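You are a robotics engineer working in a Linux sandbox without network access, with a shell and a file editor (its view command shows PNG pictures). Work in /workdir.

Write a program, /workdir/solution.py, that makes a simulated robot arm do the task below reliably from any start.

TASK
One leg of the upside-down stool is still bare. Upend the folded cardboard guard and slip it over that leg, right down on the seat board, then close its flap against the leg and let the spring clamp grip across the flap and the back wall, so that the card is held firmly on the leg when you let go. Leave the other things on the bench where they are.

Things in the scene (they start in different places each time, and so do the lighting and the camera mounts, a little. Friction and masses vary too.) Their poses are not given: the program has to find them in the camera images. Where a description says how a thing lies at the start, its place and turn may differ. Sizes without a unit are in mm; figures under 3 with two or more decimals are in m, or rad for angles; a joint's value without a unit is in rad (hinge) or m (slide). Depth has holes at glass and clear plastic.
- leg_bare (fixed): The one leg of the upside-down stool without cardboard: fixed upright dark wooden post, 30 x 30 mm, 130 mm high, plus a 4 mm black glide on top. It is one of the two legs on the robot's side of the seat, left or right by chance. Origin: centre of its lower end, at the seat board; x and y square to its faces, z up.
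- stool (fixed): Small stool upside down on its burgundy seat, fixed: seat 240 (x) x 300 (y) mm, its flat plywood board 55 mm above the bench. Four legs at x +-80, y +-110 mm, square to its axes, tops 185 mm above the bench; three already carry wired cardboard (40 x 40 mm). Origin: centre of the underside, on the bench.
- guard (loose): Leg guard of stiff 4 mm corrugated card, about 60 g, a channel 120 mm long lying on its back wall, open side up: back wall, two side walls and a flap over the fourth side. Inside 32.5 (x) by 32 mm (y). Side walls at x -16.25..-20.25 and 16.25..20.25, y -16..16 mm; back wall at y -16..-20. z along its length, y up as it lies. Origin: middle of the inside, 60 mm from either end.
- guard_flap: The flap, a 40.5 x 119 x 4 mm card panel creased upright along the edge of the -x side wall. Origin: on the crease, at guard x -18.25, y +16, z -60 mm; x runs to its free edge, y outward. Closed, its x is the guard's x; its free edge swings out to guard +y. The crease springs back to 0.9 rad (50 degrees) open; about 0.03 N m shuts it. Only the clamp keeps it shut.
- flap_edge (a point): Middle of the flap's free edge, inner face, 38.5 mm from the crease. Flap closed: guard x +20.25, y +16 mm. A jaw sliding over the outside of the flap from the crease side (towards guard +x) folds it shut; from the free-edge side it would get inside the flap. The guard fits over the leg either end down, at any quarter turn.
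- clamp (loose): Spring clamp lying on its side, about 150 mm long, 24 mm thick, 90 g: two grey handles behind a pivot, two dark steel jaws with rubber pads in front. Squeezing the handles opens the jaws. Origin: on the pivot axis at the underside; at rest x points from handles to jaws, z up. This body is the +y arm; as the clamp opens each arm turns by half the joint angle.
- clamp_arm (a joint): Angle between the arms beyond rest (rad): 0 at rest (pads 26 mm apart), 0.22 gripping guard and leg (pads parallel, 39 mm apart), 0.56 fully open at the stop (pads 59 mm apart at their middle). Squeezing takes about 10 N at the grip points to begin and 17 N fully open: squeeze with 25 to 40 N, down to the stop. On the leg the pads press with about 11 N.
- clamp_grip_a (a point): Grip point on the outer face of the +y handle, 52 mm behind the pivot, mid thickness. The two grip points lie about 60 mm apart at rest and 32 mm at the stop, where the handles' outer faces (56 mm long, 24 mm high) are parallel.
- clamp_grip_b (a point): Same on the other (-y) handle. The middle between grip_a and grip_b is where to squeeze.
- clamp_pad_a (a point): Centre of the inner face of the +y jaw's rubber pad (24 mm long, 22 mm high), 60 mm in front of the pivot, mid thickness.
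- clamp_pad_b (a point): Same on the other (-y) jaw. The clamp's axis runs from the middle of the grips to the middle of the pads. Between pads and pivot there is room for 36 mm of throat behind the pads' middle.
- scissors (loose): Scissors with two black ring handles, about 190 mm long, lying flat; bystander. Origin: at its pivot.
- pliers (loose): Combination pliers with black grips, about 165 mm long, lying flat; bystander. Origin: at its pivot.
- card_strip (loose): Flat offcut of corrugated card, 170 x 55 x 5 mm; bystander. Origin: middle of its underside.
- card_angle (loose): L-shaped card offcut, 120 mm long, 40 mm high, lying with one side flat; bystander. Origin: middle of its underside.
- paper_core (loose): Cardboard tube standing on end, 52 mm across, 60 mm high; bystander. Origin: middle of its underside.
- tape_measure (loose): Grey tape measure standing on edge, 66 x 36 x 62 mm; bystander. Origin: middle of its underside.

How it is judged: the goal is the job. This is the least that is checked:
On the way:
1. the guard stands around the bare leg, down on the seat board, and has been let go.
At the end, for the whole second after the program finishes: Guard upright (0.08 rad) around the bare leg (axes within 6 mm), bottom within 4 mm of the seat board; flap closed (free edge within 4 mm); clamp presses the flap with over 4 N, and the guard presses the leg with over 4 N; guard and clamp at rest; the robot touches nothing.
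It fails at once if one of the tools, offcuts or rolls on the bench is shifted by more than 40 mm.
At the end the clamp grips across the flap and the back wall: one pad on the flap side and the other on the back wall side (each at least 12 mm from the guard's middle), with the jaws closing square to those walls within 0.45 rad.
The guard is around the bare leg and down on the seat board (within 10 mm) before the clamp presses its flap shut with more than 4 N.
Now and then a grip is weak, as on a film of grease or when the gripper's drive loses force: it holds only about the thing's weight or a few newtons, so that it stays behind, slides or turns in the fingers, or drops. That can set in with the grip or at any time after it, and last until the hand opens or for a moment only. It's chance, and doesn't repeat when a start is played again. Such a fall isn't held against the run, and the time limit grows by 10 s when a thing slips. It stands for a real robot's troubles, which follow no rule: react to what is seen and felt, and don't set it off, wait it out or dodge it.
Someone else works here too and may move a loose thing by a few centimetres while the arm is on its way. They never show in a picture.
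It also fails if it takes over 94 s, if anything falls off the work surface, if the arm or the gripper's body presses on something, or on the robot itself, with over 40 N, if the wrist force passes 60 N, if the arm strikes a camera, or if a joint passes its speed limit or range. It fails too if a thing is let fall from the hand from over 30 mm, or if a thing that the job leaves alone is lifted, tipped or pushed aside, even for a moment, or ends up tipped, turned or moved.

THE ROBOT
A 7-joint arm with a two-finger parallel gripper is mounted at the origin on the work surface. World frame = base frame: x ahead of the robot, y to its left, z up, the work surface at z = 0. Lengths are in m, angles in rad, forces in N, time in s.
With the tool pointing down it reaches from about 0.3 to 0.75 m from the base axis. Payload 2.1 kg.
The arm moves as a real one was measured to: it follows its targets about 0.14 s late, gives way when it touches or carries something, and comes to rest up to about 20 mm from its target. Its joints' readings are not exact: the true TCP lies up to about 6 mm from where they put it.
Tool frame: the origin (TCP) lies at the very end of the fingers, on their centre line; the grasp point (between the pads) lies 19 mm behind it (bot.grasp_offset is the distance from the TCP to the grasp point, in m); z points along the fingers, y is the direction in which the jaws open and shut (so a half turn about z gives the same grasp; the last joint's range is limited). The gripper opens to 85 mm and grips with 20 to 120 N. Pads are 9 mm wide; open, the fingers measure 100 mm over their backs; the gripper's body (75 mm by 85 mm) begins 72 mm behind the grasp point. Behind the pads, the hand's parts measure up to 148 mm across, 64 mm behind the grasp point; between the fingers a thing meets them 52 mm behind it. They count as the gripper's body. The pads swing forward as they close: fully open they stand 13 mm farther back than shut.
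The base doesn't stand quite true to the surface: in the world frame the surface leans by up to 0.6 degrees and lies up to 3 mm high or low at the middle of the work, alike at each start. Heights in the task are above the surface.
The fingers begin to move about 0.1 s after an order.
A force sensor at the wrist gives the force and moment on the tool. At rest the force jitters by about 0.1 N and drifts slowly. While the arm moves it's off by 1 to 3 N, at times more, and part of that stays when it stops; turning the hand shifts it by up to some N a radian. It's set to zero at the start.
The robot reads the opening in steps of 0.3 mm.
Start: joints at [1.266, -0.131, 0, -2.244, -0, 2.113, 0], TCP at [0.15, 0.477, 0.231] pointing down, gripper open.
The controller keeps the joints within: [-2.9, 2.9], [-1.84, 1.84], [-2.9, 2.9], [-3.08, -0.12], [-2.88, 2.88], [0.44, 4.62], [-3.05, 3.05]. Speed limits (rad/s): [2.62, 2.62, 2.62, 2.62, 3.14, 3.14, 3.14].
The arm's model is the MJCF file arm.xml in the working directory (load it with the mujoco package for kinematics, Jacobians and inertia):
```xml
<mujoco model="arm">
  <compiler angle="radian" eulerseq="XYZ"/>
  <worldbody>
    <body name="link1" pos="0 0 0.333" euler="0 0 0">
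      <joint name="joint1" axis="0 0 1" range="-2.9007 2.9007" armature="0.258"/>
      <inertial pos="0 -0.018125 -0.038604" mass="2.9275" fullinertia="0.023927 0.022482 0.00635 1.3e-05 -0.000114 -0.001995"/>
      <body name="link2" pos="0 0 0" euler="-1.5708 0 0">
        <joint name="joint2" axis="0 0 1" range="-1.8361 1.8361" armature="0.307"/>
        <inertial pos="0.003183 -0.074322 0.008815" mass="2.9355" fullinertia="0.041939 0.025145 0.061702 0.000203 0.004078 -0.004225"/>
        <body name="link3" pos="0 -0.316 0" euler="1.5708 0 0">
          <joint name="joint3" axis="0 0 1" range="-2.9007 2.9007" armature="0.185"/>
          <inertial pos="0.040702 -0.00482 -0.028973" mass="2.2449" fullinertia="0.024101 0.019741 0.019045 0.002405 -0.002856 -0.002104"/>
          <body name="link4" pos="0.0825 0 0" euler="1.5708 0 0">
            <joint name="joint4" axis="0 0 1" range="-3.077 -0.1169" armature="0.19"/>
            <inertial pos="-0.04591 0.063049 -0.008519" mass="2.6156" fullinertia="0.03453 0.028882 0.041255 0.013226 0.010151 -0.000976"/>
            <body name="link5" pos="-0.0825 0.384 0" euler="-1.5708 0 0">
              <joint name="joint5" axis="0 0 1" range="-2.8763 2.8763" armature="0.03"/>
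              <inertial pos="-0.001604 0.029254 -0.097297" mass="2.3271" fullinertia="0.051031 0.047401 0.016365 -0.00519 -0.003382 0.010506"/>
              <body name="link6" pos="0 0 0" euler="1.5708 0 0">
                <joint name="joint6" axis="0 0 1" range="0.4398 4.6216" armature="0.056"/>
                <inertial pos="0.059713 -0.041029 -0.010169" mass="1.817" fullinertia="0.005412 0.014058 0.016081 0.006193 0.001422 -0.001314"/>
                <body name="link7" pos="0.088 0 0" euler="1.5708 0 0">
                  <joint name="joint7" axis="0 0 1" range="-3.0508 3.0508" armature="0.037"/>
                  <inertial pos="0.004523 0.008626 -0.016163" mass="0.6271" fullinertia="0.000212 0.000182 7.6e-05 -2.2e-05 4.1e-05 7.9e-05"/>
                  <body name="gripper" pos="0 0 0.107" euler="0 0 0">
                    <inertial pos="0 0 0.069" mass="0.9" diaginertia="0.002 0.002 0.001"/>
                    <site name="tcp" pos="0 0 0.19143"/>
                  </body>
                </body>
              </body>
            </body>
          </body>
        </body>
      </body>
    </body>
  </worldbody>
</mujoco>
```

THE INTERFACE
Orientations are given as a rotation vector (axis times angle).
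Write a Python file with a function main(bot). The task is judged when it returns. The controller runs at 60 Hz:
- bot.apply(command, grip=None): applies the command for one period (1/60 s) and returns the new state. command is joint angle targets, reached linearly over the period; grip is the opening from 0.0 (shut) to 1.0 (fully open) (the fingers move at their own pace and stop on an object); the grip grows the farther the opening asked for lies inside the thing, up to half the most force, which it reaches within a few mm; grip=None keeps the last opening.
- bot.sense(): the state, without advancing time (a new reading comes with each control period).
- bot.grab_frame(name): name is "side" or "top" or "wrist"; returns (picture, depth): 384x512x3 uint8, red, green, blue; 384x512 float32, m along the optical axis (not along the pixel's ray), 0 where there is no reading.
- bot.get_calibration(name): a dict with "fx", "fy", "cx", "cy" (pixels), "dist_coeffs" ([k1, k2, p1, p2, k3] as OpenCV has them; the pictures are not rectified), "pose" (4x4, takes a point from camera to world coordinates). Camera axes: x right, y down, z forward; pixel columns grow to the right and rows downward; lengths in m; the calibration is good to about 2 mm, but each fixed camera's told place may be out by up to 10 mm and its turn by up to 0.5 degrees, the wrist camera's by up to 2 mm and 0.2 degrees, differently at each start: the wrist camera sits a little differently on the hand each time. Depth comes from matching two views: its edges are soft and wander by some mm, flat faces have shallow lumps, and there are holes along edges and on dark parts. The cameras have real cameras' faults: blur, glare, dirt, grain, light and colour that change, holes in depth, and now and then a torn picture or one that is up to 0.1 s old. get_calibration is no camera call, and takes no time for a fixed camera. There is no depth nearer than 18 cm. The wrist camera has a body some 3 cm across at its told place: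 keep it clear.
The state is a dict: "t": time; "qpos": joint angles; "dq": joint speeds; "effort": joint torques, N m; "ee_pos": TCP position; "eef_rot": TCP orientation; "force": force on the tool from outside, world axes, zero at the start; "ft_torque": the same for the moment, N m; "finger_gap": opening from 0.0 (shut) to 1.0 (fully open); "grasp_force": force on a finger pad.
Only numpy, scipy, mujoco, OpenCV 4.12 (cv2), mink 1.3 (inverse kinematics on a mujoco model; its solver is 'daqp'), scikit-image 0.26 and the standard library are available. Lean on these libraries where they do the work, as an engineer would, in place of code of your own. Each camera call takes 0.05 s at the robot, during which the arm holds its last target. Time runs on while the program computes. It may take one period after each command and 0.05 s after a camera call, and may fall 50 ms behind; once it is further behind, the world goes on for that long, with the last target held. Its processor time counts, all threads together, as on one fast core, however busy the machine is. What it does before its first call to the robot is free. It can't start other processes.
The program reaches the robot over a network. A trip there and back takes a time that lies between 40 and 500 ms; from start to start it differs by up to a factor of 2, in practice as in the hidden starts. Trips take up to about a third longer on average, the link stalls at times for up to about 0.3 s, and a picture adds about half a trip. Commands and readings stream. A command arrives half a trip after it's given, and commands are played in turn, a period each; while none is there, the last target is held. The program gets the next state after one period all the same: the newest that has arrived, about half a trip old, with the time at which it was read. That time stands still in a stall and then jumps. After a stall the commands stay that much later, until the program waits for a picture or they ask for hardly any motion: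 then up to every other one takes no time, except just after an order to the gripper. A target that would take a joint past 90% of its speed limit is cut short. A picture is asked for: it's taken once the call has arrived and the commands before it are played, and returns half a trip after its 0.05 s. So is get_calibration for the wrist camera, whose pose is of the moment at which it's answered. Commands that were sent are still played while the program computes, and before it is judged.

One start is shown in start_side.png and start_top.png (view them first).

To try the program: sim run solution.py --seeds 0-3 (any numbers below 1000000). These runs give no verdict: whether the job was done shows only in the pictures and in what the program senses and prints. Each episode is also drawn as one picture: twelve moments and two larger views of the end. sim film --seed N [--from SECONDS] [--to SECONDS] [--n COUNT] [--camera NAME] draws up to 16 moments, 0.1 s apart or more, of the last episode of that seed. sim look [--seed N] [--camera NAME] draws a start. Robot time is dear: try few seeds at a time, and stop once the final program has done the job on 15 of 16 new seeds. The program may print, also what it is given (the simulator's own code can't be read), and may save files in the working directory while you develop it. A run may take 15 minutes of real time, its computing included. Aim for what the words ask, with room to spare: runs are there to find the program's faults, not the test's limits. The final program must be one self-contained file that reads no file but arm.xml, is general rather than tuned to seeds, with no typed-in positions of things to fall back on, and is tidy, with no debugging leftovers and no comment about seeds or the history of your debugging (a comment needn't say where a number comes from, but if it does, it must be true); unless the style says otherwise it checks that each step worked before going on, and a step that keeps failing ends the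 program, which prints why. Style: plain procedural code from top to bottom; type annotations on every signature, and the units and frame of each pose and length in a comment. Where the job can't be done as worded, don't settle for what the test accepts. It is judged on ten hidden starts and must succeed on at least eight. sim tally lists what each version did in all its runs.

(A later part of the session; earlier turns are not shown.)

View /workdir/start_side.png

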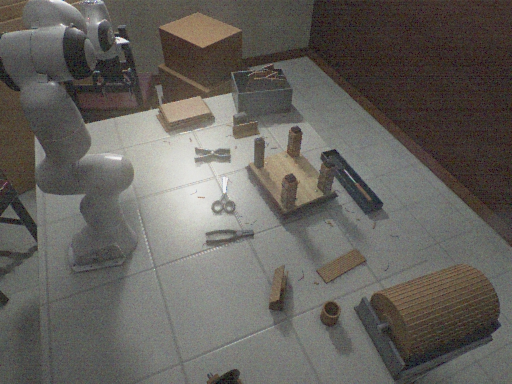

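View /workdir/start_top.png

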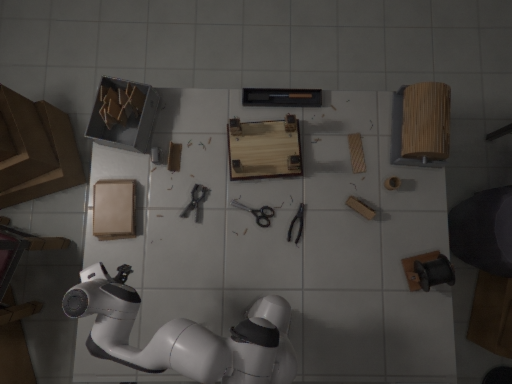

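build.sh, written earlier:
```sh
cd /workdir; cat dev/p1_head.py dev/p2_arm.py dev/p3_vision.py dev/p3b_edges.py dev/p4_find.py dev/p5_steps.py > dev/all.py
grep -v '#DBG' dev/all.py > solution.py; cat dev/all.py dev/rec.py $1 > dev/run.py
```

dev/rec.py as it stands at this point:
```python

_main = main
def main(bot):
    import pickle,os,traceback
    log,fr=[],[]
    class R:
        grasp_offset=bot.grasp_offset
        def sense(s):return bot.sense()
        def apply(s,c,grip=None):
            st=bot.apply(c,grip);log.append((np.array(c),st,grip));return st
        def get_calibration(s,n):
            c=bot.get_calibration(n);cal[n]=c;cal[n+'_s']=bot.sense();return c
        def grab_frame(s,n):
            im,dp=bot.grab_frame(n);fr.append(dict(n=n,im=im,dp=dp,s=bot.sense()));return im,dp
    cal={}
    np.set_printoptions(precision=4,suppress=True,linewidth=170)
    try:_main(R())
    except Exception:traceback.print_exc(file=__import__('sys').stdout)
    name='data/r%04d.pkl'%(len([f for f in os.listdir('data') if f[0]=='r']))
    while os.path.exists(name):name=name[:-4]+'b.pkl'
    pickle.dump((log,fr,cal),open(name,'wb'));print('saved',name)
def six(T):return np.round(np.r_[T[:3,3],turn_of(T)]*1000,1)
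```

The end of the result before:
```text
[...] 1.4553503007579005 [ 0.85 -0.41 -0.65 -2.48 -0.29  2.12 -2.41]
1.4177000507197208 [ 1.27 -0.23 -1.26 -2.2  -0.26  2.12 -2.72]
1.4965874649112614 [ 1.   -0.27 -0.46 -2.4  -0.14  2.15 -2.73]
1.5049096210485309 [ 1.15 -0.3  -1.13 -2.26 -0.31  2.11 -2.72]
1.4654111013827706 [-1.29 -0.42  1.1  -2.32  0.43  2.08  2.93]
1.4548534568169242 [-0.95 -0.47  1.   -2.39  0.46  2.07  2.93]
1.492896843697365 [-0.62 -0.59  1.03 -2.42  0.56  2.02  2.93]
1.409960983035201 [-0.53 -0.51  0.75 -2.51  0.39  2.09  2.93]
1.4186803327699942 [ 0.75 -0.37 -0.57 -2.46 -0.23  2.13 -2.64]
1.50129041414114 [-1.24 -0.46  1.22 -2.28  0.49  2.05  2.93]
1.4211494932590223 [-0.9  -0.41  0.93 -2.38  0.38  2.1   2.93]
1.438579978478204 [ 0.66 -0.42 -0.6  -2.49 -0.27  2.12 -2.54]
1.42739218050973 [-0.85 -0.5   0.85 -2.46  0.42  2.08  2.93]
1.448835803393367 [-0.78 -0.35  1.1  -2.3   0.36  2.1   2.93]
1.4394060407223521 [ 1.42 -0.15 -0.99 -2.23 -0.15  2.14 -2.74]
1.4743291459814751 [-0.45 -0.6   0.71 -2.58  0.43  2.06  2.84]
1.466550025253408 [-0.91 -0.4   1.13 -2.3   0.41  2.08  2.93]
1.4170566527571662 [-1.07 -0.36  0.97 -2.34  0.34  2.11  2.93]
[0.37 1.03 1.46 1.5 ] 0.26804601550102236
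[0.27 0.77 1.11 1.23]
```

```bash
cd /workdir; sed -i 's/st=bot.apply(c,grip);log/st=bot.apply(c,warp(grip,bot.sense()["t"]));log/' dev/rec.py; cat >> dev/rec.py <<'E'
FAULT={}
def warp(g,t):
    f=FAULT
    if 't0' not in f or f.get('done'):return g
    if t>f['t0']+f['dur'] or g>.6:f['done']=1;return g
    return f['gap']/.085 if t>f['t0'] else g
def inject(fn,nth,delay,dur,gap):
    old=globals()[fn];n=[0]
    def new(arm,*a,**k):
        if (arm.grip<.6):
            n[0]+=1
            if n[0]==nth:FAULT.update(t0=arm.state['t']+delay,dur=dur,gap=gap);print('INJECT',fn,FAULT)
        return old(arm,*a,**k)
    globals()[fn]=new
E
cat > dev/f.sh <<'E'
# usage: f.sh seeds "inject(...)"
cd /workdir; sh dev/build.sh; echo "$2" >> dev/run.py; sim run dev/run.py --seeds $1 | grep -v '   plan'
E
sh dev/f.sh 7 "inject('lift',1,.25,.7,.0417)"; sh dev/f.sh 10-11 "inject('travel',1,.6,.5,.05)"
```

```text
seed 7: ran (55.88 s, 3.24 s of it while the program computed)
  peaks (forces smoothed over 0.04 s; joint_speed as a share of its limit): {'wrist_N': 8.15, 'joint_speed': 0.69}
  printed:
    stool widths [0.0373 0.0258] -1
    guard 0.89 [0.4902 0.3823 0.0203]
    clamp 0.79 [ 0.4775 -0.365   0.0032]
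      8.0 s  seen 0.92 [  1.3  -1.    4.    0.  -12.    0. ]
     10.5 s  grip 0.0390 29.9
    INJECT lift {'t0': 10.7417, 'dur': 0.7, 'gap': 0.0417}
       held [-4.3 -6.7 -5.9  4.9 72.3  2.6] [0.68 0.29 0.   0.88]
       held [ -2.5  -9.5  -4.1 -60.6  37.9  -1.3] [0.62 0.29 0.   0.82]
       held [ 1.6  4.  -0.9 18.6  1.5 -0.8] [0.23 0.19 0.   0.85]
       held [  1.2   5.   -1.5 120.2   8.1   1.6] [0.88 0.25 0.   0.9 ]
       held [  -2.8  -18.9   -0.6 -169.3   47.4   -2.5] [0.7  0.29 0.   0.8 ]
       held [  1.9  12.3  -0.4 241.2  -3.1   0.6] [0.76 0.24 0.   0.88]
       held [  -3.8  -21.5   -5.4 -258.3   36.    -5.3] [0.6  0.29 0.   0.84]
     12.3 s  the guard is not in the hand
     15.7 s  search 0.84 [[ 0.9296  0.0268 -0.3676  0.4559]
     [-0.3675 -0.0097 -0.93    0.3187]
     [-0.0285  0.9996  0.0008  0.0208]]
     18.5 s  seen 0.89 [  1.1  -1.1   3.9   1.1 -21.3  28.5]
     21.0 s  grip 0.0390 30.4
       held [ -0.9  -2.2  -0.5 -29.1  -0.7  -5.5] [0.79 0.82 0.27 0.01]
     22.5 s  holding the guard
       leg [-0.3 -0.4 -0.6 -1.7 -3.6  0.1] 0.73 0.81
       held [-0.   0.   0.7 22.1 -0.9  2.9] [0.81 0.81 0.31 0.  ]
       held [-0.1 -0.1 -0.3  1.7  1.4  1.2] [0.81 0.81 0.32 0.  ]
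     28.8 s  peck [ 0.    -0.001] True 0.1146 [-0.7397 -0.0855 -0.4672]
     30.6 s  down 0.0019 [-1.1366  0.5431  3.0608]
     32.7 s  seated [ 0.0005 -0.0004  0.0024] 0.89 0.77 0.71
     32.7 s  the guard stands on the board, around the leg
     35.1 s  seen 0.98 [ -1.2  -0.4   0.4   0.    0.  -15. ]
     38.4 s  grip 0.0300 30.2
       clamp [  1.   -1.7   0.   12.6  -8.6 -41. ] 0.64
       clamp [-0.2 -0.2  0.9  0.8 12.  -0.4] 0.67
       covered [ 0.5  2.  -1.   0.   1.   0. ] [1.02 0.72 0.93]
     50.7 s  pushed True [-0.1  1.3  0.5 -2.5  0.9  0.4] [-0.5762  0.89   -1.1451]
       clamp [ 0.1  0.3 -0.5  3.4  3.3  3. ] 0.65
     54.3 s  final [-1.7  1.8 -1.3  0.4 -0.2 -2.1] 0.08 0.70 0.83 0 | 0.82 [ -5.5   0.9  -3.8  -4.4   8.6 -33.5]
     54.3 s  the clamp holds the flap shut on the leg
    saved data/r0011.pkl
seed 7 drawn, picture: /workdir/pics/film_14_7.png
1 run
seed 10: ran (61.69 s, 5.33 s of it while the program computed)
  peaks (forces smoothed over 0.04 s; joint_speed as a share of its limit): {'wrist_N': 7.15, 'joint_speed': 0.69}
  printed:
    stool widths [0.026  0.0353] 1
    guard 0.86 [ 0.4884 -0.4206  0.0228]
    clamp 0.8 [ 0.4341  0.3591 -0.0002]
      8.2 s  seen 0.93 [-0.1 -0.2 -1.5  0.  -2.3  0. ]
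     10.6 s  grip 0.0390 30.9
       held [  0.9  -1.2   0.   -0.8 -11.3  -1.2] [0.82 0.86 0.21 0.  ]
     12.2 s  holding the guard
    INJECT travel {'t0': 12.825, 'dur': 0.5, 'gap': 0.05}
       leg [ 2.8  0.3 -1.2  0.5  3.1  0.1] 0.84 0.72
       held [ -0.6   8.3  -1.6 -14.3  -5.6  -0.5] [1.01 0.28 0.   0.73]
       held [-0.3  7.5  0.8 29.4 -2.2 -1.5] [0.55 0.25 0.   0.67]
       held [-0.1  8.1  0.3 -2.2  1.4 -1. ] [0.25 0.25 0.   0.73]
       held [ 1.3 -6.4 -0.4 93.5 -0.5  0.2] [1.01 0.22 0.   0.69]
       held [  -1.5   13.6   -3.1 -141.8    7.2   -0.5] [0.88 0.27 0.   0.74]
       held [ -1.  -13.7  -6.1 282.1 -34.8  -3.5] [0.98 0.34 0.   0.72]
       held [  -2.1   19.7   -1.5 -273.9    4.9    0.2] [0.5  0.38 0.   0.74]
       leg [ 2.8  0.2 -1.2  0.3  2.9  0.1] 0.83 0.7
       held [ -0.2   8.1  -1.3 -22.7   3.3  -1.1] [1.01 0.27 0.   0.71]
       held [ 1.5  6.4  1.  34.3 28.3 -2.2] [0.54 0.26 0.   0.69]
       held [-0.1  7.5  0.6 -8.5  3.9 -1.4] [0.24 0.24 0.   0.71]
       held [  1.2  -9.8  -4.4 180.5   2.3   1.1] [1.03 0.27 0.   0.71]
       held [  -1.2   13.3   -2.9 -148.3   12.7    0.4] [0.87 0.28 0.   0.73]
       held [ -1.8 -15.8  -4.5 298.  -50.8  -7. ] [0.91 0.34 0.   0.74]
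       held [  -2.    19.7   -0.8 -295.4   -0.8    3.7] [0.46 0.29 0.   0.73]
       leg [ 2.7  0.1 -1.2  0.2  3.3  0.1] 0.83 0.72
       held [ -0.2   7.9  -1.3 -18.4   0.9  -1.2] [1.01 0.27 0.   0.69]
       held [ -1.    5.9   1.8  27.6 -23.2  -0.4] [0.55 0.28 0.   0.65]
       held [ -1.5   9.8   0.4 -47.1 -32.1  -1.8] [0.34 0.26 0.   0.69]
       held [  1.2 -11.6  -3.7 181.5   0.2   0.1] [1.01 0.28 0.   0.68]
       held [  -1.5   13.5   -2.8 -150.8    8.4    0.2] [0.86 0.28 0.   0.72]
       held [ -2.1 -13.1  -6.3 305.4 -50.6  -5.7] [0.92 0.39 0.   0.7 ]
       held [  -2.2   19.6   -1.6 -276.9    5.    -0.8] [0.5  0.37 0.   0.7 ]
     16.7 s  the guard did not go over the leg: slipped
     16.7 s  the guard is not in the hand
     18.1 s  seated [-0.0039  0.0019  0.0093] 1.03 0.38 0.15
     18.4 s  seated [-0.004   0.0019  0.0095] 1.01 0.39 0.16
     20.7 s  search 0.41 [[ 0.0361 -0.0355  0.9987  0.6619]
     [ 0.9993 -0.0062 -0.0363  0.3906]
     [ 0.0075  0.9993  0.0353  0.0214]]
     22.5 s  search 0.95 [[ 0.9489  0.     -0.3157  0.5115]
     [-0.3157  0.     -0.9489 -0.3987]
     [ 0.      1.      0.      0.0229]]
     25.3 s  seen 0.96 [1.3 0.5 0.2 0.  5.  0. ]
     27.8 s  grip 0.0393 34.0
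       held [  0.5  -1.1   0.2  -1.6 -19.8  -0.1] [0.79 0.87 0.06 0.  ]
     29.2 s  holding the guard
       leg [ 2.9  0.4 -0.9 -0.2  1.4  0.1] 0.78 0.38
       held [-0.1  0.3  0.3 -5.9 -8.1  0.9] [0.77 0.82 0.05 0.  ]
       held [ 0.1  0.1  0.  -1.9  3.3  0.1] [0.78 0.83 0.06 0.  ]
     34.5 s  peck [ 0.    -0.001] False 0.1187 [-0.2079 -0.1984 -0.0654]
       held [ 0.2  0.2  0.  -1.7  4.3  1.2] [0.78 0.84 0.06 0.  ]
     36.8 s  peck [ 0.     -0.0025] True 0.1153 [-0.2944 -0.3637 -0.3417]
     38.9 s  down -0.0011 [-1.2394  0.2478  3.5458]
     40.8 s  seated [-0.0004  0.0011  0.    ] 0.84 0.81 0.79
     40.8 s  the guard stands on the board, around the leg
     43.8 s  seen 0.97 [-0.8  1.1 -0.6  0.   0.  -9. ]
     47.2 s  grip 0.0303 30.6
       clamp [ -0.4  -1.3   0.4   2.3  -5.  -41. ] 0.66
       clamp [-0.1  0.  -0.4  4.2 12.3 -1.9] 0.69
       covered [-3.4  6.1 -3.3  0.2  0.1  0.1] [0.84 0.62 0.91]
     56.1 s  pushed True [-1.3 -1.7  0.4  3.2 -0.3  3.4] [ 1.2288 -1.2836 -0.9482]
       clamp [ -0.2   0.2   0.2   5.4 -11.4   0.2] 0.64
     59.6 s  final [-1.2 -2.3  0.1 -1.3  2.4 -6.5] -0.00 0.75 0.89 0 | 0.85 [ -4.   -1.5  -2.1 -13.2  13.8 -12.5]
     59.6 s  the clamp holds the flap shut on the leg
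    saved data/r0012.pkl
seed 11: ran (69.41 s, 5.43 s of it while the program computed)
  peaks (forces smoothed over 0.04 s; joint_speed as a share of its limit): {'wrist_N': 20.96, 'joint_speed': 0.69}
  printed:
    stool widths [0.0275 0.0411] 1
    guard 0.87 [0.4691 0.3162 0.0201]
    clamp 0.79 [ 0.5175 -0.3526  0.0031]
      9.3 s  seen 0.93 [ 1.9 -1.5  6.7  0.  -3.3  0. ]
     11.3 s  grip 0.0390 29.6
       held [-0.7 -0.6 -0.9 -4.1 18.8  3.2] [0.85 0.85 0.31 0.  ]
     12.8 s  holding the guard
    INJECT travel {'t0': 13.4333, 'dur': 0.5, 'gap': 0.05}
       leg [ 1.2 -4.7  0.4 -1.7 -5.3  0.1] 0.84 0.76
       held [ -0.2   0.7   1.9 -80.8  10.5   0.1] [0.63 0.42 0.   0.7 ]
       held [-0.  -2.6  3.  -9.7 10.4  1.1] [0.65 0.42 0.   0.73]
       held [ -1.2   3.7   3.3 -56.6  51.9   3.7] [0.22 0.42 0.   0.65]
       held [ 0.8  9.1  4.3 40.  17.8  4.4] [0.66 0.45 0.   0.76]
       held [  -0.    -9.     1.6 -244.3    7.6    0.6] [0.65 0.45 0.   0.74]
       held [  0.   16.1   2.  240.7   4.9   3.4] [0.63 0.37 0.   0.75]
       held [  -0.1   -9.5    1.6 -249.8    7.8    2.4] [0.65 0.39 0.   0.75]
       leg [ 1.1 -4.7  0.4 -2.6 -4.8  0.1] 0.84 0.78
       held [ -0.2   1.    1.9 -81.8  11.    1.2] [0.63 0.41 0.   0.7 ]
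       held [ -0.   -3.4   2.9 -11.9  10.2   1.1] [0.65 0.43 0.   0.73]
       held [ -0.8  -5.7   2.2 -65.7  19.5   2.6] [0.37 0.45 0.   0.62]
       held [ 0.7  9.3  4.4 40.5 19.   6.2] [0.65 0.46 0.   0.75]
       held [  -0.1   -9.4    1.6 -248.1    9.2    2.2] [0.65 0.44 0.   0.74]
       held [  0.   16.8   2.3 245.7   5.8   2.9] [0.63 0.36 0.   0.73]
       held [  -0.1   -9.8    1.5 -251.2    9.4    2.2] [0.64 0.45 0.   0.73]
       leg [ 1.2 -4.7  0.3 -2.8 -5.   0.1] 0.84 0.76
       held [ -0.2   0.9   2.2 -76.4   9.7   1.8] [0.64 0.38 0.   0.7 ]
       held [-0.  -2.2  3.  -8.5  7.   5.7] [0.64 0.39 0.   0.73]
       held [ -1.9   3.    1.8 -49.8  39.3  -0.7] [0.16 0.4  0.   0.66]
       held [ 0.7  9.5  4.2 42.9 18.3  6.5] [0.65 0.44 0.   0.74]
       held [  -0.2   -7.4    2.1 -247.3    9.8   -0.8] [0.64 0.44 0.   0.72]
       held [  0.   15.8   1.8 241.8   5.7   4. ] [0.63 0.37 0.   0.75]
       held [  -0.1   -9.5    1.5 -248.6    9.2    0.9] [0.64 0.45 0.   0.73]
     16.1 s  the guard did not go over the leg: slipped
     16.1 s  the guard is not in the hand
     17.4 s  seated [-0.0077  0.0032  0.0126] 0.59 0.73 0.04
     17.7 s  seated [-0.0077  0.0033  0.0125] 0.58 0.73 0.04
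     20.3 s  search 0.91 [[-0.005  -0.9812  0.193   0.3913]
     [ 0.004  -0.193  -0.9812  0.2884]
     [ 1.     -0.0041  0.0048  0.0239]]
     22.5 s  seen 0.95 [ -3.4   2.6   4.9   5.1   0.1 -31.8]
     25.0 s  grip 0.0368 20.8
     34.6 s  seen 0.93 [  -4.2    0.1    0.7    0.8    3.  -281.2]
     36.3 s  seen 0.90 [-0.6 -1.   0.  -3.5  5.6 -1.9]
     38.8 s  grip 0.0390 29.9
       held [ 0.3 -0.9 -0.5  0.9 -0.4  0. ] [0.89 0.88 0.32 0.  ]
     40.4 s  holding the guard
       leg [ 1.1 -4.7  0.2 -2.2 -4.7  0.1] 0.83 0.79
       held [-0.1  0.2  0.4  2.5 -0.4 -2. ] [0.89 0.87 0.31 0.  ]
       held [-0.  -0.2 -0.4  3.5  0.9  1.9] [0.89 0.88 0.32 0.  ]
     45.4 s  peck [ 0.    -0.001] True 0.1157 [-0.0214  0.7378 -0.9147]
     47.4 s  down 0.0016 [-0.3514  0.9912  3.0653]
     49.3 s  seated [ 0.001  -0.0011  0.0024] 0.87 0.87 0.67
     49.3 s  the guard stands on the board, around the leg
     51.6 s  seen 0.99 [ -4.9  -2.8   0.2   0.    0.  -14.1]
     54.5 s  grip 0.0303 31.1
       clamp [-1.6 -0.2  1.9  3.8 -3.4  5.7] 0.63
       clamp [  0.4  -0.2  -0.5   0.2 -12.1  -0.3] 0.67
       covered [-1.5 -0.1 -0.4  1.4 -0.1  0. ] [0.9  0.77 0.93]
     64.6 s  pushed True [-0.1  0.2  0.2  0.5 -0.1 -1.5] [ 0.2446  0.5906 -0.3637]
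       clamp [-0.4  0.2 -0.4  4.8  6.4  0.6] 0.61
     67.8 s  final [-1.6  2.4 -1.1  0.7  2.6  7.3] 0.01 0.66 0.98 0 | 0.82 [ -5.1   1.3  -2.1  -4.3  40.8 -23.5]
     67.8 s  the clamp holds the flap shut on the leg
    saved data/r0013.pkl
seed 10 drawn, picture: /workdir/pics/film_16_10.png
seed 11 drawn, picture: /workdir/pics/film_16_11.png
2 run
```

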